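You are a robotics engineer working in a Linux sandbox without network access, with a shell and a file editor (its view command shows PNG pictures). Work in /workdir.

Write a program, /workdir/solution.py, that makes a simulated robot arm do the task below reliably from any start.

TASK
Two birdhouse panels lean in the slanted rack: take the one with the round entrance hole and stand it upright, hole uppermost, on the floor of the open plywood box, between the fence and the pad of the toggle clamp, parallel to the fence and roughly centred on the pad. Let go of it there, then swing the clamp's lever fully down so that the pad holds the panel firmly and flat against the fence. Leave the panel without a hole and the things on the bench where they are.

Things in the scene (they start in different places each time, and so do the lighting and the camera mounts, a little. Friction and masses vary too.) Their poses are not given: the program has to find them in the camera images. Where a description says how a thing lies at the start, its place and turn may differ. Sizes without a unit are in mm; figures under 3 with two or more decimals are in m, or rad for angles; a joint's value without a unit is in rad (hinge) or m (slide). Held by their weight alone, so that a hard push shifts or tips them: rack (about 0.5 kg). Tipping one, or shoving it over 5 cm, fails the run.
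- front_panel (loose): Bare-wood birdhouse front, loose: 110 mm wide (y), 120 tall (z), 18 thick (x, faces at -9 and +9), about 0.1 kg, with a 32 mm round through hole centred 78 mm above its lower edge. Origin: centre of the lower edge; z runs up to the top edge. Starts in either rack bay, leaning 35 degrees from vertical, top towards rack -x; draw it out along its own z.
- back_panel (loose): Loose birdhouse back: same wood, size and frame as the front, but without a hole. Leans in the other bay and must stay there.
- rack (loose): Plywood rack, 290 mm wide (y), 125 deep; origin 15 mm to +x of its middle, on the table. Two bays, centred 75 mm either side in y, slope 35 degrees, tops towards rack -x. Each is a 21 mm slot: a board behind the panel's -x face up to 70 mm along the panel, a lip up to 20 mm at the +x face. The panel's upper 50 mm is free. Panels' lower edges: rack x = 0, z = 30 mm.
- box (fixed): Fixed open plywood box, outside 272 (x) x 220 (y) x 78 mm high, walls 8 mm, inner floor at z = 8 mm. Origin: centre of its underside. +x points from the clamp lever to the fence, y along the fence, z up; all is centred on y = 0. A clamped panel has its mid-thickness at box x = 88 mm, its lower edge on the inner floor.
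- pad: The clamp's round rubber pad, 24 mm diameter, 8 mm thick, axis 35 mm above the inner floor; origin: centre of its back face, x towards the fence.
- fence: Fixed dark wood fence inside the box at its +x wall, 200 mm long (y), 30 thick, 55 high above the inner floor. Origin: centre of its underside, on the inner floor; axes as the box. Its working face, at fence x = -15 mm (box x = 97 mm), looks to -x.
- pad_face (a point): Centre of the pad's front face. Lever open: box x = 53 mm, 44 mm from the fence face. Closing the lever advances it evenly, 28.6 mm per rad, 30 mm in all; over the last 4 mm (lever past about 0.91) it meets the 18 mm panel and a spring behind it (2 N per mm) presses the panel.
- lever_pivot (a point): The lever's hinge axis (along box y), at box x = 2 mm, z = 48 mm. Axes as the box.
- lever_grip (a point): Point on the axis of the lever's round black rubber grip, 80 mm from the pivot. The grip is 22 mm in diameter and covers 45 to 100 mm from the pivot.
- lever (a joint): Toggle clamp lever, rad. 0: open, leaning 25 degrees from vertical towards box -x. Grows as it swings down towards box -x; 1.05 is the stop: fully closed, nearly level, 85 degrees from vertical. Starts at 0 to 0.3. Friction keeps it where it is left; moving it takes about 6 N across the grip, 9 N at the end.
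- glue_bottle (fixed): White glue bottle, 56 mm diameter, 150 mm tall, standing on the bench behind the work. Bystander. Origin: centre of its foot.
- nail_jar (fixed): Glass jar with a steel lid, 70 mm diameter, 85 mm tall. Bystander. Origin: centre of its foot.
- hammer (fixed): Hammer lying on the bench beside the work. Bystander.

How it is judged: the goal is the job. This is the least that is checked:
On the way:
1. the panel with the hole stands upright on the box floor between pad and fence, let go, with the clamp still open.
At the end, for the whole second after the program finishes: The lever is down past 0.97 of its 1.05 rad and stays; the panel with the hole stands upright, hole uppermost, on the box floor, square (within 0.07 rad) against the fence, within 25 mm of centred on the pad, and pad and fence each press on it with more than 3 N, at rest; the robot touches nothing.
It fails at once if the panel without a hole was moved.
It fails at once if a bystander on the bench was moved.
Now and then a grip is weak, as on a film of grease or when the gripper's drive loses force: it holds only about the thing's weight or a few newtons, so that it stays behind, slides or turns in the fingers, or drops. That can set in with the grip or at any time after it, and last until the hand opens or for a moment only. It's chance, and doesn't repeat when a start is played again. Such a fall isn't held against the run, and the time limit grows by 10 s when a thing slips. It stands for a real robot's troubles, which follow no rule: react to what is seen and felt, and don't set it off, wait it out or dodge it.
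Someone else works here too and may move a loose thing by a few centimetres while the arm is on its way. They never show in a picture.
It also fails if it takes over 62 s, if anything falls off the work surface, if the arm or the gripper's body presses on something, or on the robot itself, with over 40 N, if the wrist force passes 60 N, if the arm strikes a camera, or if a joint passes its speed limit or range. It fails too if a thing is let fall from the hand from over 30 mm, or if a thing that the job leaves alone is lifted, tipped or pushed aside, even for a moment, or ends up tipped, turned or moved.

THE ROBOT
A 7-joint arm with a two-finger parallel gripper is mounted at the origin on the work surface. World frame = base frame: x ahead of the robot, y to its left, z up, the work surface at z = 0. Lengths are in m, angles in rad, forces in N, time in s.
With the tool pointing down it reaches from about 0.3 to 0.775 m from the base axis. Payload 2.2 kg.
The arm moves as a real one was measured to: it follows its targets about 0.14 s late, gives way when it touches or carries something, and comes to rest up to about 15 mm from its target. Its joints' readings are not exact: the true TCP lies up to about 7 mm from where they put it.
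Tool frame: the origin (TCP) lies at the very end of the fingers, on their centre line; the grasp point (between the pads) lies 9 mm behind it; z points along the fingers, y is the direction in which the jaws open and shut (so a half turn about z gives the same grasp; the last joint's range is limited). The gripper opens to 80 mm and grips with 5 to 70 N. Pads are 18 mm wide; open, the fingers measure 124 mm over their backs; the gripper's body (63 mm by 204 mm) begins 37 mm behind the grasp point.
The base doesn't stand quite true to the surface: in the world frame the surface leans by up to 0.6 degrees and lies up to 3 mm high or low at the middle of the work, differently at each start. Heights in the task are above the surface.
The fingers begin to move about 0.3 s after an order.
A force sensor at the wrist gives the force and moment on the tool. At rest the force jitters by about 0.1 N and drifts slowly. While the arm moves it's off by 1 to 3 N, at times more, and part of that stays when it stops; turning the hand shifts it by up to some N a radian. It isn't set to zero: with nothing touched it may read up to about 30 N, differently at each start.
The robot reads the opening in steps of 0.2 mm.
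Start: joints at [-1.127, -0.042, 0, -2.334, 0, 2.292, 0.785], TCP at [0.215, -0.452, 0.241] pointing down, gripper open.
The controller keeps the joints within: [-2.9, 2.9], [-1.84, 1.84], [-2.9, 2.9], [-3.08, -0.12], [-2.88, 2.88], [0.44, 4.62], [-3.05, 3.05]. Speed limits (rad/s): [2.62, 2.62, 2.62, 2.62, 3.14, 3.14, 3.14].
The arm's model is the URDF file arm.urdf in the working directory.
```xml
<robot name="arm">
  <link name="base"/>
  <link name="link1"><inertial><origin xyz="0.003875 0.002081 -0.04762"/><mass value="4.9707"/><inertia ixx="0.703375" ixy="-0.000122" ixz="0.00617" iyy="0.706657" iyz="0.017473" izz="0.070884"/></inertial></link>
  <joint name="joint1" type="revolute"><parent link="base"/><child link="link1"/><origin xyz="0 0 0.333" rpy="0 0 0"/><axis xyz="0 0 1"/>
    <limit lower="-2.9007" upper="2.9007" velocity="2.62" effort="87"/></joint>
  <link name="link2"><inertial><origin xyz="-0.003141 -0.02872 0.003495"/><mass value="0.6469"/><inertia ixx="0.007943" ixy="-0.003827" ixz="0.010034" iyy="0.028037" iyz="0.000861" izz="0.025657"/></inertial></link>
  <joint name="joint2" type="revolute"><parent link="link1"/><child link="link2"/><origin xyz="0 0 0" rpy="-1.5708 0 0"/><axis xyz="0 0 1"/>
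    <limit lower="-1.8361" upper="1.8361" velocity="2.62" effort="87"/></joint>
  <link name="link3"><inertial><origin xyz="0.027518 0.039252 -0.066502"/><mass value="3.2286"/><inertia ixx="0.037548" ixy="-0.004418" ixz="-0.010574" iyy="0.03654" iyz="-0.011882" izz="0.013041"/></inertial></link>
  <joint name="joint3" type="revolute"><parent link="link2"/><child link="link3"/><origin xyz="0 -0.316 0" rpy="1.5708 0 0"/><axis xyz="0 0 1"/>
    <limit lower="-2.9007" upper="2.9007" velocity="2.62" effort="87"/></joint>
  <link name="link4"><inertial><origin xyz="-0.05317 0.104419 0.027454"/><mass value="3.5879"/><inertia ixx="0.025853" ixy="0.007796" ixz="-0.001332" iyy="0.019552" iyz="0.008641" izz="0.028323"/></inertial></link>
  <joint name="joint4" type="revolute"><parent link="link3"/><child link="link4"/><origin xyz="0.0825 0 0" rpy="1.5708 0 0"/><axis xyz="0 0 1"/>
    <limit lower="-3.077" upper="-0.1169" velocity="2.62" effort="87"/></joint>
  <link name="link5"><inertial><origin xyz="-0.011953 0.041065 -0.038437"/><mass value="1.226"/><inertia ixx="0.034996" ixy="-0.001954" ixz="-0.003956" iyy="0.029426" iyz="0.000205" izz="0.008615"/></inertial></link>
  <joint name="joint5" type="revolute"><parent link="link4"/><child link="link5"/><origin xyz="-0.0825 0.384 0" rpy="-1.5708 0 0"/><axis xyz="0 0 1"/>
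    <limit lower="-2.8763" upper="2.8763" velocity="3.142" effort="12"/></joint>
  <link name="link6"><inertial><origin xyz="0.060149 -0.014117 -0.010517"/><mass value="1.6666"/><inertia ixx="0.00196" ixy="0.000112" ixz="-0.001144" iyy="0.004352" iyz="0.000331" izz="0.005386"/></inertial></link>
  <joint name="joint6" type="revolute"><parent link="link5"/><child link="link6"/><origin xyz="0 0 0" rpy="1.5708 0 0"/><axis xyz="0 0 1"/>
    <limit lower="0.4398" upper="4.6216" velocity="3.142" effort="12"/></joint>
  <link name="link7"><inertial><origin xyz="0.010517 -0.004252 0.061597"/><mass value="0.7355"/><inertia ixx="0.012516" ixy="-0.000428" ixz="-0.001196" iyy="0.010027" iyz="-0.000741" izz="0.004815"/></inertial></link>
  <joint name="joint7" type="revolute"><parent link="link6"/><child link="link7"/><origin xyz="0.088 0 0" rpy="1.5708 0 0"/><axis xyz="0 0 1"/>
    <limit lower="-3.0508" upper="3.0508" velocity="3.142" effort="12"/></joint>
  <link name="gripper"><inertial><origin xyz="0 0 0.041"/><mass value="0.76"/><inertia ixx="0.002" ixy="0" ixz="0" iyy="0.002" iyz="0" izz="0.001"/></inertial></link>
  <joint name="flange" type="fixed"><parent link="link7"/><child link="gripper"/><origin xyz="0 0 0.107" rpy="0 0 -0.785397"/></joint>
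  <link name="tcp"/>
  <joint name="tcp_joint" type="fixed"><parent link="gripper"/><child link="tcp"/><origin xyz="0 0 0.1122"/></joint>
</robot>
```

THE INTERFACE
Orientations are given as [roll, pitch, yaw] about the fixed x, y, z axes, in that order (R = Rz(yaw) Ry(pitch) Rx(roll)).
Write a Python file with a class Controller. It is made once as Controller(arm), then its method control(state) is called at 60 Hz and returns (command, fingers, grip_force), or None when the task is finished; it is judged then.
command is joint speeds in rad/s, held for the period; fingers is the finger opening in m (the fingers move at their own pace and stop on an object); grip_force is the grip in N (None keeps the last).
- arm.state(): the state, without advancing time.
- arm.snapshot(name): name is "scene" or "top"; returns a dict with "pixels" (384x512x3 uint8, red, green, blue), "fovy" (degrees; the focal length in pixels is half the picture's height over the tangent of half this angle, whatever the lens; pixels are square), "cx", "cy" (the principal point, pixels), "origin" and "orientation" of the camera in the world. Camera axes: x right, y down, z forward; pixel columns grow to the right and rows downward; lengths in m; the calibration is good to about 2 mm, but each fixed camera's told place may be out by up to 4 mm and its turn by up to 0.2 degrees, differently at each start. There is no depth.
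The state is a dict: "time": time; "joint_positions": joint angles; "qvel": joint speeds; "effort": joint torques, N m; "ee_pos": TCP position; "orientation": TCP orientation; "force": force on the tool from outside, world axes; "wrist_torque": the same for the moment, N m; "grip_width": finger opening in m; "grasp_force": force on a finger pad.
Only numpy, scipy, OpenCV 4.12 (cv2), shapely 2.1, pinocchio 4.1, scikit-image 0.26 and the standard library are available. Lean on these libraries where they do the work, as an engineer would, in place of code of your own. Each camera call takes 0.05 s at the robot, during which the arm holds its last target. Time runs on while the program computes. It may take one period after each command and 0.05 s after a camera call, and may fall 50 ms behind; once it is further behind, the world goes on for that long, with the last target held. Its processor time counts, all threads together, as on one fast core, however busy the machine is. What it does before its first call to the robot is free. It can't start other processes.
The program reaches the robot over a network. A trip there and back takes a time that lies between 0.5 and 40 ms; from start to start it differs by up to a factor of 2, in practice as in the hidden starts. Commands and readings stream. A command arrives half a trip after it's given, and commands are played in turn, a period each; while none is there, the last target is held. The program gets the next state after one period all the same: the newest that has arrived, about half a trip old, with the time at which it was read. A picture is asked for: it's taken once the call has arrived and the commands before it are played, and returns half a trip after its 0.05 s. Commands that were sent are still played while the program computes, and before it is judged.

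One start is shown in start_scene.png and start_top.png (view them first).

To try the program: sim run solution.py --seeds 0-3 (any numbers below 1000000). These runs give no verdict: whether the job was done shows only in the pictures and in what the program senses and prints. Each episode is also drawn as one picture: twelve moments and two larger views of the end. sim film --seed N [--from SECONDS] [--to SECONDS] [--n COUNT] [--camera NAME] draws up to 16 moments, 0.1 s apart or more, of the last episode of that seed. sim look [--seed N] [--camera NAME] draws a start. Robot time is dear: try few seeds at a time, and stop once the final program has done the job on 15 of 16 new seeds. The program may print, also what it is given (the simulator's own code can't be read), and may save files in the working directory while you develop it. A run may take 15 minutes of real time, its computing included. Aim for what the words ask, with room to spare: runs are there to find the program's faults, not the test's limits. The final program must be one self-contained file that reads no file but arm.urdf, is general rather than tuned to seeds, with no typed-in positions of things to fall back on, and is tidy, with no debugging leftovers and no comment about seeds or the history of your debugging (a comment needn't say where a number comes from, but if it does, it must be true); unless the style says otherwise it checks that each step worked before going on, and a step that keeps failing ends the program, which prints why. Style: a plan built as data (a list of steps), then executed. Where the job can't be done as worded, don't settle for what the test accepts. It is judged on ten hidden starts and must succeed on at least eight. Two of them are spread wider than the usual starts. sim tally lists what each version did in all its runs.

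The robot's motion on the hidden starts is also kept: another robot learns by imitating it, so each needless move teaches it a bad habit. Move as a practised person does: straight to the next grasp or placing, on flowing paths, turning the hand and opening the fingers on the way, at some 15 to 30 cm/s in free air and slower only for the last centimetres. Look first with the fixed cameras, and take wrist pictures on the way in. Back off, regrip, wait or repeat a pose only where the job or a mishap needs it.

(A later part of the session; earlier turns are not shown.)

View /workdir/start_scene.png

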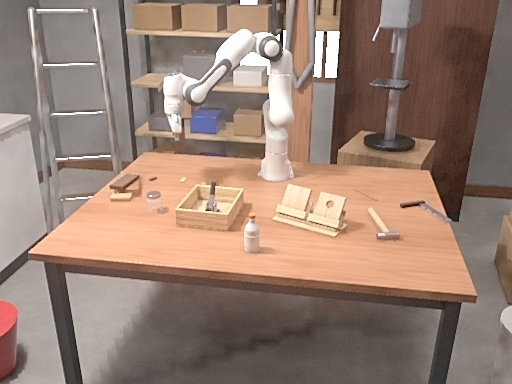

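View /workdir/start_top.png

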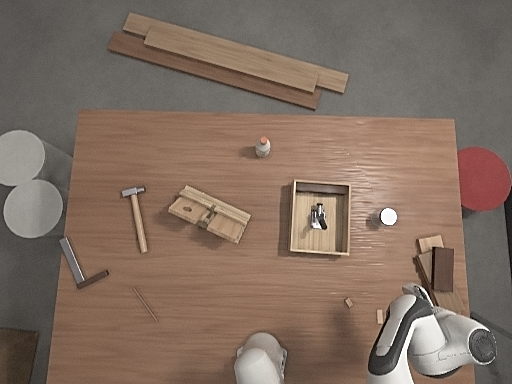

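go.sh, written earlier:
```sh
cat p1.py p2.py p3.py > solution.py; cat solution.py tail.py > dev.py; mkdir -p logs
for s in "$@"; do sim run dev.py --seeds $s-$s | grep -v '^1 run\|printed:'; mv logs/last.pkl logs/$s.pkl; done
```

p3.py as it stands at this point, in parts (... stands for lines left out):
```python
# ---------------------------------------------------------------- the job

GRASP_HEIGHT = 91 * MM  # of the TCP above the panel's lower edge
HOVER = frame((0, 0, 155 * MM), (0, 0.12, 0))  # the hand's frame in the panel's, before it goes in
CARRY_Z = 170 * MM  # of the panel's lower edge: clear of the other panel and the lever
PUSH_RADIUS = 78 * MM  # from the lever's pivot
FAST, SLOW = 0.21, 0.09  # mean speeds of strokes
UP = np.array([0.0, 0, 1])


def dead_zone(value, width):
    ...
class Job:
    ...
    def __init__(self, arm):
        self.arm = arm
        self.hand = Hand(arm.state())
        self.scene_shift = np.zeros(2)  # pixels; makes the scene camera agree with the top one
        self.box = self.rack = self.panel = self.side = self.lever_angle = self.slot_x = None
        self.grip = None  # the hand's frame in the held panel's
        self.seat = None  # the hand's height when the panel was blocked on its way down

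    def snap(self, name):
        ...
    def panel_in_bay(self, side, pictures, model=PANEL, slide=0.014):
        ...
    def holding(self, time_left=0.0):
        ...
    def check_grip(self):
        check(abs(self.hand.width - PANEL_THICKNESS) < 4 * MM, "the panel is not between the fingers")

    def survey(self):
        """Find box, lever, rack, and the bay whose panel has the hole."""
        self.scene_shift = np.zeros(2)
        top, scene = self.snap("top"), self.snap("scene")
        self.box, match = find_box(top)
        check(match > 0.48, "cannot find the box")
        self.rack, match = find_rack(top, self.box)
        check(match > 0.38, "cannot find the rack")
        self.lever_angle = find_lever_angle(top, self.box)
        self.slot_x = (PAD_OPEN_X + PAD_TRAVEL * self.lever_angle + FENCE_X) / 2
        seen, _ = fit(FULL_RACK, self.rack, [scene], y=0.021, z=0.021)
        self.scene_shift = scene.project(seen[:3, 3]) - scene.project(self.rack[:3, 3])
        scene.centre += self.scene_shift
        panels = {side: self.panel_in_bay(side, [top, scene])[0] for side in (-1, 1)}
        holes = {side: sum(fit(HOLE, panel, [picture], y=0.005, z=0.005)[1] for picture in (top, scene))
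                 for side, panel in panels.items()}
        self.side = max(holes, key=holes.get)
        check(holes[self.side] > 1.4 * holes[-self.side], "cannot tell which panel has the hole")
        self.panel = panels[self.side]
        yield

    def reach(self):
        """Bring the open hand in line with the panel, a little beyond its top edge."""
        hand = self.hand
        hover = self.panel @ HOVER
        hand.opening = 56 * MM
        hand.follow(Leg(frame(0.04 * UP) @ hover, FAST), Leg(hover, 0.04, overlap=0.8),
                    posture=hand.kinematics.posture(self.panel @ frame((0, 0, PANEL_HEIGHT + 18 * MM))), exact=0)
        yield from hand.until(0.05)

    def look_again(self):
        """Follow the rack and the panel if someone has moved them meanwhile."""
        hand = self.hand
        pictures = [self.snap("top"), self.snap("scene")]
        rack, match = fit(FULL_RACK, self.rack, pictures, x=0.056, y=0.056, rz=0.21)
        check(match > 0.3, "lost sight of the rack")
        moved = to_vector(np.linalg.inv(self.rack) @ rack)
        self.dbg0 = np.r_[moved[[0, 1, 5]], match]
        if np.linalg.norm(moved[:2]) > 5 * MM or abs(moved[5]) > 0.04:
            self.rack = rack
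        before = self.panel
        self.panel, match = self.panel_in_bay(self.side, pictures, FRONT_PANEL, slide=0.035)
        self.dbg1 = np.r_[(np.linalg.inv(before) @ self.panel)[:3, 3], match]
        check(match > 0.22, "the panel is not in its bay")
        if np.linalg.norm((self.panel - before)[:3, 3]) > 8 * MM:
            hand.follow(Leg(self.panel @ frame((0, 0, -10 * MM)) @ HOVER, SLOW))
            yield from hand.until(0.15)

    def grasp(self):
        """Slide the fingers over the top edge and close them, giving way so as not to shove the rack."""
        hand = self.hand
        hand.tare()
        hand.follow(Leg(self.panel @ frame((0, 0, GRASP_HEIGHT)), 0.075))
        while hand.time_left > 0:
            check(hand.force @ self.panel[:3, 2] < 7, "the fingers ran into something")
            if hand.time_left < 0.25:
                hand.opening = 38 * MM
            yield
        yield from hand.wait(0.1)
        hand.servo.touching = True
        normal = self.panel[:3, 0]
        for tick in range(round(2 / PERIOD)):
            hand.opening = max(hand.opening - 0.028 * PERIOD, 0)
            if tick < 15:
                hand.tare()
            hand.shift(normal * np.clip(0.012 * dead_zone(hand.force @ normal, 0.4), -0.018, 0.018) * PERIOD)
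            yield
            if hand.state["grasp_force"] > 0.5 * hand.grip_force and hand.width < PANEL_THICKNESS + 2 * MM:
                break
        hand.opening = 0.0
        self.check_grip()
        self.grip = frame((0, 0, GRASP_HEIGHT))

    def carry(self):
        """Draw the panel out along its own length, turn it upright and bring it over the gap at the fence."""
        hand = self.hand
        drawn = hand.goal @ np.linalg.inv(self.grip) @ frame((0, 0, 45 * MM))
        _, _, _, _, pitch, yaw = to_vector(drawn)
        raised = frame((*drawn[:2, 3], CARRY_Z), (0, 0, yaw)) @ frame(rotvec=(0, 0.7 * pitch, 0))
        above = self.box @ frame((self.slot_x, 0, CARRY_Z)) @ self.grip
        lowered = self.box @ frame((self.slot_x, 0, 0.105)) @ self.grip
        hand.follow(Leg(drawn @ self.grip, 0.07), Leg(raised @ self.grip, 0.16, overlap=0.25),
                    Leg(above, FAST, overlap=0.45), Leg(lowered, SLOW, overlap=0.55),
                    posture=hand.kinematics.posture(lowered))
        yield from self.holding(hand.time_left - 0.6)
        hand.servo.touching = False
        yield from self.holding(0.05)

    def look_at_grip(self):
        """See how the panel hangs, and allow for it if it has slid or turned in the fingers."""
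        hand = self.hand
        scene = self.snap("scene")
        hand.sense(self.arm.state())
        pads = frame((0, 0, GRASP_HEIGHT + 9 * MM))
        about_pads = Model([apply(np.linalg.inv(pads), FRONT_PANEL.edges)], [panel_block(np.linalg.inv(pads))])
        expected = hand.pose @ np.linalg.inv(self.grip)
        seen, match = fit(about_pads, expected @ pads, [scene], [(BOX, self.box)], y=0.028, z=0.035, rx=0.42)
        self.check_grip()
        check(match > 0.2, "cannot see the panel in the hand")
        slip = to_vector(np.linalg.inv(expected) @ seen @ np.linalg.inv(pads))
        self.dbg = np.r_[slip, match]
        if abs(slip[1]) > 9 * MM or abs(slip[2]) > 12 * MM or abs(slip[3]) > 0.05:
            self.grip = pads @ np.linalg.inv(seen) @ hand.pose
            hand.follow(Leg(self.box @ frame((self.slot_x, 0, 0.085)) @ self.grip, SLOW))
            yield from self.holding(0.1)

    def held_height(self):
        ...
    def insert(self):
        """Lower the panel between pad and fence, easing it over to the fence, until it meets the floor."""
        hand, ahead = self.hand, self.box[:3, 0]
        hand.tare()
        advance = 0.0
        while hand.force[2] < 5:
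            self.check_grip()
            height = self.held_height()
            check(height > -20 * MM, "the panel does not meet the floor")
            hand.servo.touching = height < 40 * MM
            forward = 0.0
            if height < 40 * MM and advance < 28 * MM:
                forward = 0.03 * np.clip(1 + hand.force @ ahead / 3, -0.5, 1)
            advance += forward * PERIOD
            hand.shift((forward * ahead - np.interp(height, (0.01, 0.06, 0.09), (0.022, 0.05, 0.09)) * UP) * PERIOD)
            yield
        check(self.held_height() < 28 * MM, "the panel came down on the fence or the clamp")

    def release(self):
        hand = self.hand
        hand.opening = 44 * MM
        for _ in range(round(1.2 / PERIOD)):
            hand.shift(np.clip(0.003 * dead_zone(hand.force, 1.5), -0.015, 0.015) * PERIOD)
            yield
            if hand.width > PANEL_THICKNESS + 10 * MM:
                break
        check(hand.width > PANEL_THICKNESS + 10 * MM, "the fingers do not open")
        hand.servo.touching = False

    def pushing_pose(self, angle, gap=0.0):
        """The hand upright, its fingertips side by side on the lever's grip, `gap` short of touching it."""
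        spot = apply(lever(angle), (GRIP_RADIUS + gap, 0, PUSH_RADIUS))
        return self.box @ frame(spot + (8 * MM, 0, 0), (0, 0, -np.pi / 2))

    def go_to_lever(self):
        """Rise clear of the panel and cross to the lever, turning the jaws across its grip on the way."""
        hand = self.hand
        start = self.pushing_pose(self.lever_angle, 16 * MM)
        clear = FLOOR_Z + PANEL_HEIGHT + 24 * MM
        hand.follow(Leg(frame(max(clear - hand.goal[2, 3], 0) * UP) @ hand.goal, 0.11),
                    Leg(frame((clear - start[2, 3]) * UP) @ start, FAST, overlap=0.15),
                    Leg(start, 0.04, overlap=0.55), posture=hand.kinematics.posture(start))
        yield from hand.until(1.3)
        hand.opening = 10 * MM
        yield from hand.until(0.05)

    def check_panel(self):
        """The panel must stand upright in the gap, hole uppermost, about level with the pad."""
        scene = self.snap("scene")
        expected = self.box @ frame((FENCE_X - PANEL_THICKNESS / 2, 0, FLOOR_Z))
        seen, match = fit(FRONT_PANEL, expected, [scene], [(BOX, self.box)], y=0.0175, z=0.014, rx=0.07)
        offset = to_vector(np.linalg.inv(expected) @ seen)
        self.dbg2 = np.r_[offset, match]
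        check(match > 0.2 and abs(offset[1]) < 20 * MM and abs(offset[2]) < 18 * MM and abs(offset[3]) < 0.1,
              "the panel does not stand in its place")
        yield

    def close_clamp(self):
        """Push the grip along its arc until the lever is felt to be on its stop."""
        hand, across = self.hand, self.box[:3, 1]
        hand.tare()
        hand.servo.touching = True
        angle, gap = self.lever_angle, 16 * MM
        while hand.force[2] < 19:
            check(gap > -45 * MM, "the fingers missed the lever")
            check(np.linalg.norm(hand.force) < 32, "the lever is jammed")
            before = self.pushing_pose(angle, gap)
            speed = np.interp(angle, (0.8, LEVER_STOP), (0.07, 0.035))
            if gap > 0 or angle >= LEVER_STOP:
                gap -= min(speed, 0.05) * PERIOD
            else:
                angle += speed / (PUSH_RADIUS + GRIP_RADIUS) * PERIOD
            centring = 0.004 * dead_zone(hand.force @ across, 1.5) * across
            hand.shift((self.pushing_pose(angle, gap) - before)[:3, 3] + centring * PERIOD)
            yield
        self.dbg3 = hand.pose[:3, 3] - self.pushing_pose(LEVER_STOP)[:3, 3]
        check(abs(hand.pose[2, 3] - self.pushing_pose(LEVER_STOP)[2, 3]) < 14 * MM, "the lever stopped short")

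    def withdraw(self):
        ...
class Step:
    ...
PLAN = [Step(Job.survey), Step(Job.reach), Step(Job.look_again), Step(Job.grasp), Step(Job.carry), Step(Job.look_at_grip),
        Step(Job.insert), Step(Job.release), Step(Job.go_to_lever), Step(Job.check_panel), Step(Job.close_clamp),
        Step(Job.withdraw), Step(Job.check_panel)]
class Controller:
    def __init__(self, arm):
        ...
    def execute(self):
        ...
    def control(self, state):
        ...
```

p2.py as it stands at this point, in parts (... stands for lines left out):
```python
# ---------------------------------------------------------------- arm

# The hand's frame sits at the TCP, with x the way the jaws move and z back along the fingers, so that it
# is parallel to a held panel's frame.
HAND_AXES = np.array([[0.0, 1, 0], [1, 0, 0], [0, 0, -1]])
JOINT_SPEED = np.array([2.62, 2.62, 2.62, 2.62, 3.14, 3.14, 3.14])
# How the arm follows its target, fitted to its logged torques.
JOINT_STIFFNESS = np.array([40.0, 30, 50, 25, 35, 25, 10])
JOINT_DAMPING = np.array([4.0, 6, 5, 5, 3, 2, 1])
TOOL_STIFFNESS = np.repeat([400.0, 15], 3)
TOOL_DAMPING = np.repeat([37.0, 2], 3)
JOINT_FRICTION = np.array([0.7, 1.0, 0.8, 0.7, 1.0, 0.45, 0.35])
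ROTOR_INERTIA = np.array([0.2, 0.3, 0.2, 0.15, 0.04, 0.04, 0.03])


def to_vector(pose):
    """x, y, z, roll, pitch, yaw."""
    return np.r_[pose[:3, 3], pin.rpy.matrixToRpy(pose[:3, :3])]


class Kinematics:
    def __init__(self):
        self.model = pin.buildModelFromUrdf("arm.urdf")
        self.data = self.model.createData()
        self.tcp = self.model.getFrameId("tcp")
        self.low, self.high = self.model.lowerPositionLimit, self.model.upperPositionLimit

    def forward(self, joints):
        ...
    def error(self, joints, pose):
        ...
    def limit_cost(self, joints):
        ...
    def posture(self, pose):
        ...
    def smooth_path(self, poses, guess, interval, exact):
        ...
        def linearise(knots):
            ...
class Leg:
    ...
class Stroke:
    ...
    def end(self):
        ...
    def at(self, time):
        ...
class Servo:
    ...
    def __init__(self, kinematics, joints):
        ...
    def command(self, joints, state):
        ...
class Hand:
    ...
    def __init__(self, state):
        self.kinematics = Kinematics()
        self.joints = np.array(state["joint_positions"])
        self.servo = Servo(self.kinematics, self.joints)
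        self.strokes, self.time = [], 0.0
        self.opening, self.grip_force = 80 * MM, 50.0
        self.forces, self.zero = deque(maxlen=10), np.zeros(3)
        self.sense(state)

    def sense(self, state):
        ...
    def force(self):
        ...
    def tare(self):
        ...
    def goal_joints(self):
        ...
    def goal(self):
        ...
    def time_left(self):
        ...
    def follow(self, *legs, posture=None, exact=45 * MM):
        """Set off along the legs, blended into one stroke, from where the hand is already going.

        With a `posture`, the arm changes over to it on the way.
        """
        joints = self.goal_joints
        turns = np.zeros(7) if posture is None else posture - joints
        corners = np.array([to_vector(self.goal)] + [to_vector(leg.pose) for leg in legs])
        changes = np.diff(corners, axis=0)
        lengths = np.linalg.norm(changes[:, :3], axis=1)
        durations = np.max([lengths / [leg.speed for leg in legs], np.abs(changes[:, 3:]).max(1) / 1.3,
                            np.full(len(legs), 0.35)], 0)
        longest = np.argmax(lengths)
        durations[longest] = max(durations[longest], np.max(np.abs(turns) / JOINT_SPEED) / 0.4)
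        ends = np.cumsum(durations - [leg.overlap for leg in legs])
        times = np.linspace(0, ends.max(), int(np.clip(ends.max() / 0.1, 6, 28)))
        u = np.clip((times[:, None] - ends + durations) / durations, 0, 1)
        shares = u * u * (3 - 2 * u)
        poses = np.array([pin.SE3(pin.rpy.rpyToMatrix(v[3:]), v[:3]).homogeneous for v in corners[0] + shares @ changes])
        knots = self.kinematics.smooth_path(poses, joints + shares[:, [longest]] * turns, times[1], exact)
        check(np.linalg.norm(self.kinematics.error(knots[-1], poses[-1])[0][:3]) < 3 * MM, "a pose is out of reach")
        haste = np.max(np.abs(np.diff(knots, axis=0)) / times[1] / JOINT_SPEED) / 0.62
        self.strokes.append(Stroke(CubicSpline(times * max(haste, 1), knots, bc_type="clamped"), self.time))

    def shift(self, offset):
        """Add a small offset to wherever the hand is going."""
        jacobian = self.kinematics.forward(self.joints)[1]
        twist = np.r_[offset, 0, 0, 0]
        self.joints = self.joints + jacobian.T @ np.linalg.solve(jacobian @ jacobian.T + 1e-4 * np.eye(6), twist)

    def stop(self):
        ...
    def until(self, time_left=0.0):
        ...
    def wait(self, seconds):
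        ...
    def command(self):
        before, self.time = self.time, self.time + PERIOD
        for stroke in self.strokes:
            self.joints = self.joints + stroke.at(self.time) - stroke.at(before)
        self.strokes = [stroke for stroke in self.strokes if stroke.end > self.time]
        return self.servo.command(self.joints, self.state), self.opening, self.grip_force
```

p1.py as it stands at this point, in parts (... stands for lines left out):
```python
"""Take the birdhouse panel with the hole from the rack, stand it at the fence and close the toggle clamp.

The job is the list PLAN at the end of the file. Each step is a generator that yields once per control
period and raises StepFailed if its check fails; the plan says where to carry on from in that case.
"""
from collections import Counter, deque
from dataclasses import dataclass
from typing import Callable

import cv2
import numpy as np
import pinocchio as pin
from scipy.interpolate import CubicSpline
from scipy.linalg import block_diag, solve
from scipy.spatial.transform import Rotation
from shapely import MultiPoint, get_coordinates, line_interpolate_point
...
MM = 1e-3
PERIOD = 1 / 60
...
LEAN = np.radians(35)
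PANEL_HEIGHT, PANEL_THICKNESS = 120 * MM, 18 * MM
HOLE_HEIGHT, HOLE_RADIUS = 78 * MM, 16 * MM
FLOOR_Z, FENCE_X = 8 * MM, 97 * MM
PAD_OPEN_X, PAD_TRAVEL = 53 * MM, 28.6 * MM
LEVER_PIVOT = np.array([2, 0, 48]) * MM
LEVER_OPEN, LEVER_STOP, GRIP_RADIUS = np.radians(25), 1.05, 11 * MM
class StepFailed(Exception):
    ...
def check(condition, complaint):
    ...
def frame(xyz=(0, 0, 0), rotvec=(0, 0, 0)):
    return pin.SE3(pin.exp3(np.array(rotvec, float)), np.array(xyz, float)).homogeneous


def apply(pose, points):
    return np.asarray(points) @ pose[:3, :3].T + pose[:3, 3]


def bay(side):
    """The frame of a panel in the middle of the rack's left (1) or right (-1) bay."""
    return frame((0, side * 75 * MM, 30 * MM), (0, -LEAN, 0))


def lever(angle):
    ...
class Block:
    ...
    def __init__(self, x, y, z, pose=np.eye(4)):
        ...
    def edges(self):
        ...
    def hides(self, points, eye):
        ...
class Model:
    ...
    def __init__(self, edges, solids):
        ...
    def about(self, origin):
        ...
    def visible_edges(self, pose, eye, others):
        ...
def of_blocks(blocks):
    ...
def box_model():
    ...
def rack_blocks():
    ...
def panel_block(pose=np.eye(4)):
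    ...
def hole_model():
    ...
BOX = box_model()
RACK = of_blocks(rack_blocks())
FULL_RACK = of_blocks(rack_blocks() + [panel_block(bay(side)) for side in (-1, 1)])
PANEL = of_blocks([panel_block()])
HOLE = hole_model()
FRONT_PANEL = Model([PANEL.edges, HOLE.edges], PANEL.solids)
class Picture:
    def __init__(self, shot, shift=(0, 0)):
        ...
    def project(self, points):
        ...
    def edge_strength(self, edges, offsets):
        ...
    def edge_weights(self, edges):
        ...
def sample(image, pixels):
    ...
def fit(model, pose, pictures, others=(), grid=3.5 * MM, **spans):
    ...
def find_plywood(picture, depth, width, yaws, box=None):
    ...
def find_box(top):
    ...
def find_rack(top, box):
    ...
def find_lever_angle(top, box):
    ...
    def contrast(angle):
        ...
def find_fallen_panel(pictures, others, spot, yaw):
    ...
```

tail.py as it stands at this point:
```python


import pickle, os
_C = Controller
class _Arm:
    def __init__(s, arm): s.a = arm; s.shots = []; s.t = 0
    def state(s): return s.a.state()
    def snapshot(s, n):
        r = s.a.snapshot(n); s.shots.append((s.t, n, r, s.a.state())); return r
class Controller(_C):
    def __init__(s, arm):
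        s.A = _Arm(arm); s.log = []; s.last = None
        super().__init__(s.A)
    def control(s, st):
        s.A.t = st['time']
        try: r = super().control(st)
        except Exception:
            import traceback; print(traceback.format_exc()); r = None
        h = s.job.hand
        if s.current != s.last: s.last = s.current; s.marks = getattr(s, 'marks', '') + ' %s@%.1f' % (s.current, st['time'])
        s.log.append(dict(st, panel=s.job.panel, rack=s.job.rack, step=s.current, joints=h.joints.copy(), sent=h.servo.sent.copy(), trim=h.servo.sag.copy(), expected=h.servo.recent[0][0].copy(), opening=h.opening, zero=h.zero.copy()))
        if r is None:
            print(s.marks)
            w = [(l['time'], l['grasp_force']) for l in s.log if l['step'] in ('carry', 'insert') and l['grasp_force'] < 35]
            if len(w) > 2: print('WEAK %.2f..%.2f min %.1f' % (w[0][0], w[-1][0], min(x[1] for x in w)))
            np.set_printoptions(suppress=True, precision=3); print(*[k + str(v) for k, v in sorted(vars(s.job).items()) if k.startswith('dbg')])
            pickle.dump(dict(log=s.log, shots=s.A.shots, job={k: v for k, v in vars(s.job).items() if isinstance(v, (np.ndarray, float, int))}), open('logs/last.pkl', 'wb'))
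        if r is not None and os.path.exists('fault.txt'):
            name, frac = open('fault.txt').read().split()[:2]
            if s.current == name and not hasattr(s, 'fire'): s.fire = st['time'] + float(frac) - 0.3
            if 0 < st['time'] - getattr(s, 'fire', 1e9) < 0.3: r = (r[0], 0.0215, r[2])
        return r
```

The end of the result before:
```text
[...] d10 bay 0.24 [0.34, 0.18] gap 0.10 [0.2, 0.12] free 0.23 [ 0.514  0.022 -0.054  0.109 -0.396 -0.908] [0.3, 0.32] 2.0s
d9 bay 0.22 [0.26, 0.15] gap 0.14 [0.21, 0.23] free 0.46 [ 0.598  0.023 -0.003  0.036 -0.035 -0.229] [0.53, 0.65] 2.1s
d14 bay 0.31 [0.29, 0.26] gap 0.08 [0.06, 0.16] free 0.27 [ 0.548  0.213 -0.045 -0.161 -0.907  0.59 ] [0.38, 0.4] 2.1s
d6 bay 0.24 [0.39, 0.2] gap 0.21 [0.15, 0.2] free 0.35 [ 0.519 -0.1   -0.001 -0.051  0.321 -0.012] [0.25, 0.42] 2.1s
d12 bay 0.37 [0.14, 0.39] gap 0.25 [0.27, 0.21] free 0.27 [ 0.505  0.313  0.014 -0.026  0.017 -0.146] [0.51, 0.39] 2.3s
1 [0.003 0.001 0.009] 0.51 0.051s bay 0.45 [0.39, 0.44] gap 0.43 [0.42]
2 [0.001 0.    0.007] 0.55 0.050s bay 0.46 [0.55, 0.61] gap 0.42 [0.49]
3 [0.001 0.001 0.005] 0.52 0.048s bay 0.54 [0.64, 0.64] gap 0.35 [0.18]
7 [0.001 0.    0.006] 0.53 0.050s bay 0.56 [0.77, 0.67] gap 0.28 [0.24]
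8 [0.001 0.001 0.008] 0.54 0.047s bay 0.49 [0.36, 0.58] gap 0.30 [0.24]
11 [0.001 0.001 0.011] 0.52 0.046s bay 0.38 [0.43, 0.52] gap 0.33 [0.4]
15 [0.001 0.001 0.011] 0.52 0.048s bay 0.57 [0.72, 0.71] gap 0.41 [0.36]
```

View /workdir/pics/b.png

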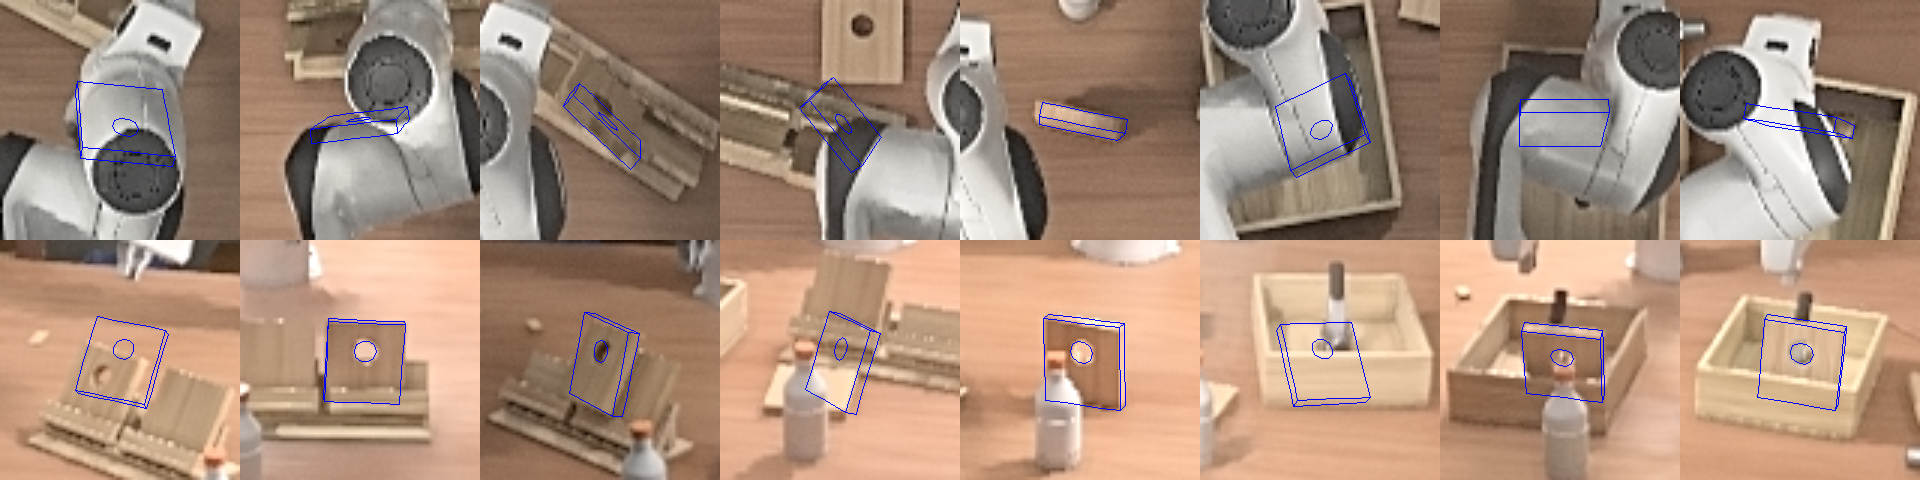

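```bash
cd /workdir; cat > p3.py <<'E'
# ---------------------------------------------------------------- the job

GRASP = frame((0, 0, 88 * MM))  # the hand's frame in the panel's
HOVER = frame((0, 0, 155 * MM), (0, 0.12, 0))  # the same, before the fingers go in
CARRY_Z = 170 * MM  # of the panel's lower edge: clear of the other panel and the lever
CLEAR_Z = 155 * MM  # of the fingertips: clear of a standing panel and the lever
PUSH_RADIUS = 78 * MM  # where the fingers push, from the lever's pivot
LEVER_GAP = 16 * MM  # how far short of the lever the push begins
FAST, SLOW = 0.21, 0.09  # mean speeds of legs, m/s
UP = np.array([0.0, 0, 1])


def dead_zone(value, width):
    return value - np.clip(value, -width, width)


class Job:
    """The steps and recoveries, and what they know about the scene."""

    def __init__(self, arm):
        self.arm = arm
        self.hand = Hand(arm.state())
        self.scene_shift = np.zeros(2)  # pixels; makes the scene camera agree with the top one
        self.first_pictures = {}
        self.box = self.rack = self.panel = None  # their frames, as last known
        self.side = None  # the bay of the panel with the hole
        self.in_bay = True
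        self.lever_angle = None
        self.slot_x = None  # where, along box x, the panel is to come down
        self.sidestep = 0.0  # the last change of slot_x after the panel was blocked
        self.grip = GRASP  # the hand's frame in the held panel's

    # Looking and feeling

    def snap(self, name, news_only=False):
        picture = Picture(self.arm.snapshot(name), self.scene_shift if name == "scene" else (0, 0))
        if news_only:
            picture.earlier = self.first_pictures[name]
        return picture

    def fit_in_bay(self, model, side, pictures, slide):
        resting = self.rack @ bay(side) @ frame((-1.5 * MM, 0, 0))
        return fit(model, resting, pictures, [(RACK, self.rack)], y=slide)

    def seen_in_bay(self):
        """Follow the rack and the panel in it, should they have moved; says whether the panel is there."""
        pictures = [self.snap("top"), self.snap("scene")]
        rack, match = fit(FULL_RACK, self.rack, pictures, x=0.056, y=0.056, rz=0.21)
        moved = offset(self.rack, rack)
        if match > 0.3 and (np.linalg.norm(moved[:2]) > 4 * MM or abs(moved[5]) > 0.035):
            self.rack = rack
        panel, match = self.fit_in_bay(FRONT_PANEL, self.side, pictures, slide=0.042)
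        if match > 0.29:
            self.panel = panel
        return match > 0.29

    def holds_panel(self):
        return abs(self.hand.width - PANEL_THICKNESS) < 4 * MM

    def check_grip(self):
        check(self.holds_panel(), "the panel is not between the fingers")
        self.panel = self.hand.pose @ np.linalg.inv(self.grip)

    def holding(self, time_left=0.0):
        """Let the hand move until `time_left`, watching the grip."""
        for _ in self.hand.until(time_left):
            self.check_grip()
            yield

    def over_slot(self, height):
        """The hand's frame when the held panel's lower edge is at `height` over the gap at the fence."""
        return self.box @ frame((self.slot_x, 0, height)) @ self.grip

    def pushing_pose(self, angle, gap=0.0):
        """The hand upright, its fingertips side by side on the lever's grip, `gap` short of touching it."""
        spot = apply(lever(angle), (GRIP_RADIUS + gap, 0, PUSH_RADIUS))
        return self.box @ frame(spot + (8 * MM, 0, 0), (0, 0, -np.pi / 2))

    # Steps

    def survey(self):
        """Find box, lever, rack, and the bay whose panel has the hole."""
        yield
        self.scene_shift = np.zeros(2)
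        top, scene = self.snap("top"), self.snap("scene")
        self.first_pictures = {"top": top, "scene": scene}
        self.box, match = find_box(top)
        check(match > 0.48, "cannot find the box")
        self.rack, match = find_rack(top, self.box)
        check(match > 0.38, "cannot find the rack")
        self.lever_angle = find_lever_angle(top, self.box)
        self.slot_x = (PAD_OPEN_X + PAD_TRAVEL * self.lever_angle + FENCE_X) / 2 - 1 * MM
        seen, _ = fit(FULL_RACK, self.rack, [scene], y=0.021, z=0.021)
        self.scene_shift = scene.project(seen[:3, 3]) - scene.project(self.rack[:3, 3])
        scene.centre += self.scene_shift
        panels = {side: self.fit_in_bay(PANEL, side, [top, scene], slide=0.014)[0] for side in (-1, 1)}
        holes = {side: sum(fit(HOLE, panel, [picture], y=0.005, z=0.005)[1] for picture in (top, scene))
                 for side, panel in panels.items()}
        self.side = max(holes, key=holes.get)
        check(holes[self.side] > 1.3 * holes[-self.side], "cannot tell which panel has the hole")
        self.panel = panels[self.side]

    def reach(self):
        """Bring the open hand in line with the panel, a little beyond its top edge."""
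        hand = self.hand
        hover = self.panel @ HOVER
        legs = [Leg(hover, FAST)]
        if np.linalg.norm((hover - hand.goal)[:2, 3]) > 0.1:
            legs = [Leg(frame(0.04 * UP) @ hover, FAST), Leg(hover, 0.04, overlap=0.8)]
        hand.opening = 56 * MM
        hand.follow(*legs, posture=hand.kinematics.posture(self.panel @ frame((0, 0, 138 * MM))), exact=0)
        yield from hand.until(0.05)

    def look_again(self):
        """Line up afresh if someone has moved the rack or the panel meanwhile."""
        aimed_at = self.panel
        check(not self.in_bay or self.seen_in_bay(), "the panel is not in its bay")
        if np.linalg.norm(offset(aimed_at, self.panel)[:2]) > 8 * MM:
            self.hand.follow(Leg(self.panel @ frame((0, 0, -10 * MM)) @ HOVER, SLOW))
            yield from self.hand.until(0.15)

    def grasp(self):
        """Slide the fingers over the top edge and close them, giving way so as not to shove the rack."""
        hand = self.hand
        normal, lengthwise = self.panel[:3, 0], self.panel[:3, 2]
        hand.tare()
        hand.follow(Leg(self.panel @ GRASP, 0.075))
        for _ in hand.until():
            check(hand.force @ lengthwise < 6, "the fingers ran into something")
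            if hand.time_left < 0.25:
                hand.opening = 38 * MM
            yield
        hand.servo.touching = True
        for tick in range(round(2 / PERIOD)):
            hand.opening = max(hand.opening - 0.028 * PERIOD, 0)
            if tick * PERIOD < 0.3:
                hand.tare()
            hand.shift(normal * np.clip(0.012 * dead_zone(hand.force @ normal, 0.4), -0.018, 0.018) * PERIOD)
            yield
            if hand.state["grasp_force"] > 8 and hand.width < PANEL_THICKNESS + 1 * MM:
                break
        hand.opening = 0.0
        self.grip = GRASP
        self.check_grip()

    def carry(self):
        """Draw the panel out along its own length, turn it upright and bring it over the gap at the fence."""
        hand = self.hand
        drawn = hand.goal @ np.linalg.inv(self.grip) @ frame((0, 0, 45 * MM))
        _, _, _, _, lean, yaw = to_vector(drawn)
        raised = frame((*drawn[:2, 3], CARRY_Z), (0, 0, yaw)) @ frame(rotvec=(0, 0.7 * lean, 0))
        lowered = self.over_slot(0.105)
        hand.follow(Leg(drawn @ self.grip, 0.07), Leg(raised @ self.grip, 0.16, overlap=0.25),
                    Leg(self.over_slot(CARRY_Z), FAST, overlap=0.45), Leg(lowered, SLOW, overlap=0.55),
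                    posture=hand.kinematics.posture(lowered))
        yield from self.holding(hand.time_left - 0.6)
        hand.servo.touching = False
        yield from self.holding(0.05)

    def look_at_grip(self):
        """See how the panel hangs, and allow for it if it has slid or turned in the fingers."""
        hand = self.hand
        scene = self.snap("scene")
        hand.sense(self.arm.state())
        self.check_grip()
        pads = self.grip @ frame((0, 0, 9 * MM))
        seen, match = fit(FRONT_PANEL.about(pads), self.panel @ pads, [scene], [(BOX, self.box)],
                          y=0.028, z=0.035, rx=0.42)
        seen = seen @ np.linalg.inv(pads)
        _, sideways, slid, turned, _, _ = np.abs(offset(self.panel, seen))
        if match > 0.3 and (sideways > 12 * MM or slid > 12 * MM or turned > 0.09):
            self.grip = np.linalg.inv(seen) @ hand.pose
            hand.follow(Leg(self.over_slot(0.085), SLOW))
            yield from self.holding(0.1)

    def insert(self):
        """Lower the panel between pad and fence, easing it over to the fence, until it meets the floor."""
        hand, ahead = self.hand, self.box[:3, 0]
        hand.tare()
        advance = 0.0
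        while True:
            self.check_grip()
            height = self.panel[2, 3] - FLOOR_Z
            if hand.force[2] > np.interp(height, (-0.012, 0), (2.5, 5)):
                break
            check(height > -25 * MM, "the panel does not meet the floor")
            hand.servo.touching = height < 40 * MM
            forward = 0.0
            if height < 40 * MM and advance < 28 * MM:
                forward = 0.032 * np.clip(1 + hand.force @ ahead / 3, -0.5, 1)
            advance += forward * PERIOD
            down = np.interp(height, (0.01, 0.04, 0.06, 0.085), (0.024, 0.045, 0.055, 0.11))
            hand.shift((forward * ahead - down * UP) * PERIOD)
            yield
        check(height < 32 * MM, "the panel came down on the fence or the clamp")

    def release(self):
        """Open the fingers, easing off the pressure on floor and fence meanwhile."""
        hand = self.hand
        hand.opening = 44 * MM
        for _ in range(round(1.5 / PERIOD)):
            hand.shift(np.clip(0.003 * dead_zone(hand.force, 1.5), -0.015, 0.015) * PERIOD)
            yield
            if hand.width > PANEL_THICKNESS + 10 * MM:
                break
        check(hand.width > PANEL_THICKNESS + 10 * MM, "the fingers do not open")
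        hand.servo.touching = False

    def go_to_lever(self):
        """Rise clear of the panel and cross to the lever, turning the jaws across its grip on the way."""
        hand = self.hand
        start = self.pushing_pose(self.lever_angle, LEVER_GAP)
        rise = CLEAR_Z - hand.goal[2, 3]
        legs = [Leg(frame(rise * UP) @ hand.goal, 0.11)] if rise > 10 * MM else []
        legs += [Leg(frame((CLEAR_Z - start[2, 3]) * UP) @ start, FAST, overlap=0.15), Leg(start, 0.04, overlap=0.55)]
        hand.follow(*legs, posture=hand.kinematics.posture(start))
        while hand.time_left > 0.05:
            if hand.pose[2, 3] > CLEAR_Z - 15 * MM:
                hand.opening = 10 * MM  # the round grip centres itself between the fingertips
            yield

    def check_panel(self):
        """The panel must stand upright in the gap, hole uppermost, about centred on the pad."""
        expected = self.box @ frame((FENCE_X - PANEL_THICKNESS / 2, 0, FLOOR_Z))
        scene = self.snap("scene", news_only=True)
        _, match = fit(FRONT_PANEL, expected, [scene], [(BOX, self.box)], y=0.014, z=0.014, rx=0.05)
        check(match > 0.19, "the panel does not stand in its place")
        yield

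    def close_clamp(self):
        """Push the grip along its arc until the lever is felt to be on its stop."""
        hand, across = self.hand, self.box[:3, 1]
        hand.tare()
        hand.servo.touching = True
        angle, gap = self.lever_angle, LEVER_GAP
        while hand.force[2] < 19:
            check(gap > -40 * MM, "the fingers missed the lever")
            check(np.linalg.norm(hand.force) < 32, "the lever is jammed")
            before = self.pushing_pose(angle, gap)
            speed = np.interp(angle, (0.8, LEVER_STOP), (0.07, 0.035))
            if gap > 0 or angle >= LEVER_STOP:
                gap -= min(speed, 0.055) * PERIOD
            else:
                angle += speed / (PUSH_RADIUS + GRIP_RADIUS) * PERIOD
            centring = 0.004 * dead_zone(hand.force @ across, 1.5) * across
            hand.shift((self.pushing_pose(angle, gap) - before)[:3, 3] + centring * PERIOD)
            yield
        check(abs((hand.pose - self.pushing_pose(LEVER_STOP))[2, 3]) < 13 * MM, "the lever is not on its stop")

    def withdraw(self):
        """Draw the hand straight back until the fingertips are clear of everything."""
        hand = self.hand
        distance = (CLEAR_Z - hand.goal[2, 3]) / hand.goal[2, 2]
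        if distance > 5 * MM:
            hand.follow(Leg(hand.goal @ frame((0, 0, distance)), 0.12))
        yield from hand.until()
        hand.servo.touching = False

    # Recoveries: each returns the action of the step at which the plan goes on

    def survey_again(self):
        yield from self.hand.wait(0.2)
        return Job.survey

    def find_panel_again(self):
        """Let go, and look for the panel: first where it is likeliest, then with the arm out of the way."""
        hand = self.hand
        hand.opening = 56 * MM
        yield from hand.wait(0.7)
        yield from self.withdraw()
        near_bay = np.linalg.norm(offset(self.rack @ bay(self.side), self.panel)[:2]) < 0.15
        self.in_bay = near_bay and self.seen_in_bay()
        if self.in_bay:
            return Job.reach

        x, y, _, _, _, yaw = to_vector(self.panel)
        aside = frame(rotvec=(0, 0, np.arctan2(y, x))) @ frame((0.32, 0, 0.26))
        hand.follow(Leg(aside, FAST), posture=hand.kinematics.posture(aside), exact=0)
        yield from hand.until()
        pictures = [self.snap(name, news_only=True) for name in ("top", "scene")]
        panel, match = find_fallen_panel(pictures, [(BOX, self.box), (RACK, self.rack)], (x, y), yaw)
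        check(match > 0.25 and panel[2, 3] > -15 * MM, "the panel is not to be seen with its top edge up, to be gripped")
        self.panel = panel
        in_gap = offset(self.box @ frame((self.slot_x + 4 * MM, 0, FLOOR_Z)), panel)
        if np.all(np.abs(in_gap) < (0.013, 0.016, 0.012, 0.08, 0.08, 0.12)):
            yield from self.go_to_lever()
            return Job.close_clamp
        return Job.reach

    def insert_again(self):
        """Lift a blocked panel and move it off what it met: the fence's top is higher than the pad's."""
        hand = self.hand
        height = self.panel[2, 3] - FLOOR_Z
        if not self.holds_panel() and height > 45 * MM:
            return (yield from self.find_panel_again())
        if not self.holds_panel() or height < 0:
            hand.opening = 44 * MM
            yield from hand.wait(0.7)
            hand.servo.touching = False
            return Job.go_to_lever
        if self.sidestep:
            self.sidestep *= -2
        else:
            self.sidestep = -8 * MM if height > 49 * MM else 8 * MM
        self.slot_x += self.sidestep
        lifted = max(self.panel[2, 3], FLOOR_Z + 55 * MM) + 12 * MM
        hand.follow(Leg(frame((lifted - self.panel[2, 3]) * UP) @ hand.goal, 0.05),
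                    Leg(self.over_slot(lifted), 0.05, overlap=0.15))
        yield from hand.until()
        yield from hand.wait(0.15)
        return Job.insert

    def push_again(self):
        yield from self.withdraw()
        return Job.go_to_lever


@dataclass(frozen=True)
class Step:
    action: Callable
    recovery: Callable = None  # without one, a failure ends the program


PLAN = [
    Step(Job.survey, recovery=Job.survey_again),
    Step(Job.reach),
    Step(Job.look_again, recovery=Job.find_panel_again),
    Step(Job.grasp, recovery=Job.find_panel_again),
    Step(Job.carry, recovery=Job.find_panel_again),
    Step(Job.look_at_grip, recovery=Job.find_panel_again),
    Step(Job.insert, recovery=Job.insert_again),
    Step(Job.release),
    Step(Job.go_to_lever),
    Step(Job.check_panel, recovery=Job.find_panel_again),
    Step(Job.close_clamp, recovery=Job.push_again),
    Step(Job.withdraw),
    Step(Job.check_panel),
]
TRIES = 4  # of any one step


def execute(plan, job):
    actions = [step.action for step in plan]
    failures = Counter()
    index = 0
    while index < len(plan):
        step = plan[index]
        try:
            yield from step.action(job)
            index += 1
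        except StepFailed as failure:
            print(f"{step.action.__name__} failed: {failure}")
            job.hand.stop()
            failures[index] += 1
            try:
                check(step.recovery is not None, "there is no way to put that right")
                check(failures[index] < TRIES, "it keeps failing")
                index = actions.index((yield from step.recovery(job)))
            except StepFailed as reason:
                print(f"Giving up: {reason}")
                job.hand.stop()
                yield from job.hand.wait(0.4)
                return
    print("Done: the panel is clamped against the fence.")


class Controller:
    def __init__(self, arm):
        self.job = Job(arm)
        self.progress = execute(PLAN, self.job)

    def control(self, state):
        self.job.hand.sense(state)
        try:
            next(self.progress)
        except StopIteration:
            return None
        return self.job.hand.command()
E
python3 - <<'E'
s=open('p2.py').read()
tv=s[s.index('def to_vector'):s.index('class Kinematics')]
s=s.replace(tv,'')
s=s.replace('''        ends = np.cumsum(durations - [leg.overlap for leg in legs])
''','''        ends = np.zeros(len(legs))
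        for i, leg in enumerate(legs):
            ends[i] = durations[i] + (ends[i - 1] - min(leg.overlap, 0.7 * durations[i - 1]) if i else 0)
''').replace("self.opening, self.grip_force = 80 * MM, 50.0","self.opening = 80 * MM").replace("self.opening, self.grip_force\n","self.opening, GRIP_FORCE\n").replace("ROTOR_INERTIA = np.array([0.2, 0.3, 0.2, 0.15, 0.04, 0.04, 0.03])\n","ROTOR_INERTIA = np.array([0.2, 0.3, 0.2, 0.15, 0.04, 0.04, 0.03])\n").replace("JOINT_SPEED = np.array([2.62, 2.62, 2.62, 2.62, 3.14, 3.14, 3.14])\n","JOINT_SPEED = np.array([2.62, 2.62, 2.62, 2.62, 3.14, 3.14, 3.14])\nGRIP_FORCE = 55.0\n")
open('p2.py','w').write(s)
s=open('p1.py').read()
s=s.replace('def bay(side):',tv+'''def offset(reference, pose):
    """`pose` as seen from `reference`: x, y, z, roll, pitch, yaw."""
    return to_vector(np.linalg.inv(reference) @ pose)


def bay(side):''')
s=s.replace('''raises StepFailed if its check fails; the plan says where to carry on from in that case.''','''raises StepFailed if one of its checks fails; the step's recovery then says where to go on.''')
open('p1.py','w').write(s)
s=open('p2.py').read().replace("def shift(self, offset):","def shift(self, change):").replace("np.r_[offset, 0, 0, 0]","np.r_[change, 0, 0, 0]").replace("Add a small offset to","Add a small change of position to");open('p2.py','w').write(s)
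E
cat > tail.py <<'E'


import pickle, os
_C = Controller
_fit = fit
FITS = []
def fit(model, pose, pictures, others=(), **k):
    r = _fit(model, pose, pictures, others, **k)
    if k.get('y') in (0.042, 0.028) and 'x' not in k or k.get('rx') == 0.05 or k.get('x') == 0.056:
        o = offset(pose, r[0]); FITS.append('%.2f(%.0f %.0f %.0f %.2f)' % (r[1], *o[:3] * 1e3, o[3] + o[5]))
    return r
_ffp = find_fallen_panel
def find_fallen_panel(*a):
    r = _ffp(*a); print('fallen', to_vector(r[0]).round(3), r[1]); return r
FAULT = open('fault.txt').read().split() if os.path.exists('fault.txt') else ['none']
class _Arm:
    def __init__(s, arm): s.a = arm; s.shots = []; s.t = 0
    def state(s): return s.a.state()
    def snapshot(s, n):
        r = s.a.snapshot(n); s.shots.append((s.t, n, r, s.a.state())); return r
class Controller(_C):
    def __init__(s, arm):
        s.A = _Arm(arm); s.log = []; s.last = None; s.marks = ''
        super().__init__(s.A)
    def control(s, st):
        s.A.t = st['time']
        try: r = super().control(st)
        except Exception:
            import traceback; print(traceback.format_exc()); r = None
        h = s.job.hand; g = s.progress.gi_yieldfrom
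        cur = g.__name__ if g else 'end'
        if cur != s.last:
            s.last = cur; s.marks += ' %s@%.1f' % (cur, st['time'])
            if cur == 'grasp' and FAULT[0] == 'slot' and not hasattr(s, 'done'): s.job.slot_x += float(FAULT[1]); s.done = 1
        if cur == 'reach' and FAULT[0] == 'rack' and not hasattr(s, 'done'): s.done = 1
        s.log.append(dict(st, step=cur, joints=h.joints.copy(), sent=h.servo.sent.copy(), trim=h.servo.sag.copy(), expected=h.servo.recent[0][0].copy(), opening=h.opening, zero=h.zero.copy()))
        if r is None:
            print(s.marks); print(*FITS)
            w = [(l['time'], l['grasp_force']) for l in s.log if l['step'] in ('carry', 'insert') and l['grasp_force'] < 35]
            if len(w) > 3: print('WEAK %.2f..%.2f n %d min %.1f' % (w[2][0], w[-1][0], len(w), min(x[1] for x in w)))
            pickle.dump(dict(log=s.log, shots=s.A.shots, job={k: v for k, v in vars(s.job).items() if isinstance(v, (np.ndarray, float, int))}), open('logs/last.pkl', 'wb'))
        elif FAULT[0] in ('carry', 'insert'):
            if cur == FAULT[0] and not hasattr(s, 'fire'): s.fire = st['time'] + float(FAULT[1]) - 0.3
            if 0 < st['time'] - getattr(s, 'fire', 1e9) < float(FAULT[2]): r = (r[0], 0.0205, r[2])
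        return r
if FAULT[0] == 'rack':
    _survey = Job.survey
    def survey(self):
        yield from _survey(self)
        d = self.rack @ frame((float(FAULT[1]), float(FAULT[2]), 0), (0, 0, float(FAULT[3]))) @ np.linalg.inv(self.rack)
        self.rack = d @ self.rack; self.panel = d @ self.panel
    PLAN[0] = Step(survey)
E
for c in "5 carry 0.35 0.15" "9 carry 1.8 0.15" "6 carry 2.2 0.15" "12 carry 3.3 0.15" "2 slot 0.018" "11 slot -0.02" "3 rack 0.03 -0.025 0.12"; do set -- $c; s=$1; shift; echo "$@" > fault.txt; echo "== $@"; bash go.sh $s; done; rm fault.txt; sim tally | tail -2
```

```text
== carry 0.35 0.15
seed 5: ran (20.08 s)
 {'wrist_N': 21.31, 'joint_speed': 0.58}
    carry failed: the panel is not between the fingers
    Done: the panel is clamped against the fence.
     survey@0.0 reach@0.0 grasp@2.1 carry@4.3 find_panel_again@5.0 reach@5.7 grasp@6.3 carry@8.5 insert@11.7 release@13.6 go_to_lever@14.1 check_panel@15.8 close_clamp@15.9 withdraw@17.8 check_panel@18.7 end@18.8
    0.51(0 -0 0 0.00) 0.38(0 -1 0 0.00) 0.51(0 -0 0 0.00) 0.40(0 -1 0 0.00) 0.51(0 -0 0 0.00) 0.38(0 -1 0 0.00) 0.62(0 1 0 -0.01) 0.51(0 2 5 0.01) 0.51(0 2 5 0.01)
    WEAK 4.76..8.52 n 17 min 0.0
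    pics/film_49_5.png
== carry 1.8 0.15
seed 9: stopped at 23.64 s: the arm or the gripper's body pressed on something with over 40 N (arm wrist1 on table_c0) (23.64 s)
 {'wrist_N': 9.43, 'joint_speed': 0.62}
    carry failed: the panel is not between the fingers
    fallen [ 0.587  0.038  0.003 -0.001 -0.916 -0.293] 0.3705137
    grasp failed: the panel is not between the fingers
    fallen [ 0.591  0.037  0.007  0.649 -1.521 -0.972] 0.6031093
    pics/film_50_9.png
== carry 2.2 0.15
seed 6: ran (27.16 s)
 {'wrist_N': 21.21, 'joint_speed': 0.59}
    carry failed: the panel is not between the fingers
    fallen [ 0.595 -0.117  0.01  -0.025 -0.078 -0.046] 0.3967177
    insert failed: the panel came down on the fence or the clamp
    Done: the panel is clamped against the fence.
     survey@0.0 reach@0.0 grasp@4.2 carry@6.3 find_panel_again@8.8 reach@10.8 grasp@14.1 carry@16.1 insert@17.5 insert_again@18.3 insert@19.1 release@20.8 go_to_lever@21.3 check_panel@23.0 close_clamp@23.1 withdraw@24.9 check_panel@25.7 end@25.8
    0.43(-2 -1 0 -0.02) 0.41(-0 4 -0 0.00) 0.48(0 -1 -3 0.05) 0.39(0 2 1 0.03) 0.36(0 -5 -2 -0.04)
    WEAK 8.62..16.06 n 16 min 0.0
    pics/film_51_6.png
== carry 3.3 0.15
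seed 12: ran (26.37 s)
 {'wrist_N': 23.31, 'joint_speed': 0.62}
    carry failed: the panel is not between the fingers
    fallen [ 0.511  0.311  0.005  0.014  0.021 -0.111] 0.3285328
    Done: the panel is clamped against the fence.
     survey@0.0 reach@0.0 grasp@2.4 carry@4.6 find_panel_again@8.2 reach@10.2 grasp@13.9 carry@15.9 insert@17.4 release@19.6 go_to_lever@20.1 check_panel@21.9 close_clamp@22.0 withdraw@24.0 check_panel@24.9 end@25.0
    0.55(0 0 0 0.00) 0.50(0 -4 0 0.00) 0.46(-0 -1 -1 -0.02) 0.29(0 -5 -6 -0.05) 0.29(-0 -3 -6 -0.02)
    WEAK 7.98..15.91 n 16 min 0.0
    pics/film_52_12.png
== slot 0.018
seed 2: ran (21.02 s)
 {'wrist_N': 22.48, 'joint_speed': 0.55}
    insert failed: the panel came down on the fence or the clamp
    insert failed: the panel came down on the fence or the clamp
    Done: the panel is clamped against the fence.
     survey@0.0 reach@0.0 grasp@4.3 carry@6.5 insert@9.6 insert_again@10.3 insert@11.1 insert_again@11.5 insert@12.2 release@14.3 go_to_lever@14.8 check_panel@16.7 close_clamp@16.8 withdraw@18.8 check_panel@19.6 end@19.7
    0.55(0 0 0 0.01) 0.46(0 0 0 -0.00) 0.57(-0 -2 5 0.04) 0.43(0 4 -6 0.04) 0.46(0 0 -10 0.00)
    pics/film_53_2.png
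== slot -0.02
seed 11: ran (22.94 s)
 {'wrist_N': 23.86, 'joint_speed': 0.58}
    insert failed: the panel came down on the fence or the clamp
    insert failed: the panel came down on the fence or the clamp
    insert failed: the panel came down on the fence or the clamp
    Done: the panel is clamped against the fence.
     survey@0.0 reach@0.0 grasp@4.6 carry@6.8 insert@10.4 insert_again@11.2 insert@11.9 insert_again@12.4 insert@13.2 insert_again@13.6 insert@14.7 release@16.5 go_to_lever@16.9 check_panel@18.7 close_clamp@18.8 withdraw@20.7 check_panel@21.6 end@21.6
    0.52(-0 0 0 -0.00) 0.39(0 -0 -0 0.00) 0.55(0 -5 4 -0.02) 0.37(0 -10 1 -0.02) 0.44(0 -10 1 -0.02)
    WEAK 6.97..11.14 n 249 min 13.0
    pics/film_54_11.png
== rack 0.03 -0.025 0.12
seed 3: ran (17.47 s)
 {'wrist_N': 23.08, 'joint_speed': 0.6}
    Done: the panel is clamped against the fence.
     survey@0.0 reach@0.0 look_again@3.3 grasp@3.9 carry@5.8 insert@9.1 release@11.0 go_to_lever@11.5 check_panel@13.3 close_clamp@13.3 withdraw@15.2 check_panel@16.1 end@16.2
    0.53(-27 29 0 -0.12) 0.51(-0 -1 0 0.00) 0.47(0 -0 -6 0.01) 0.34(0 0 1 0.00) 0.31(0 -3 1 -0.02)
    pics/film_55_3.png
version 7, dev.py: 7 runs, on seeds 2-3,5-6,9,11-12; peak wrist force 24 N, highest fall 135 mm, largest shift of a thing to be left alone 0 mm
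The program as it stands hasn't run.
mv: cannot stat 'logs/last.pkl': No such file or directory
```

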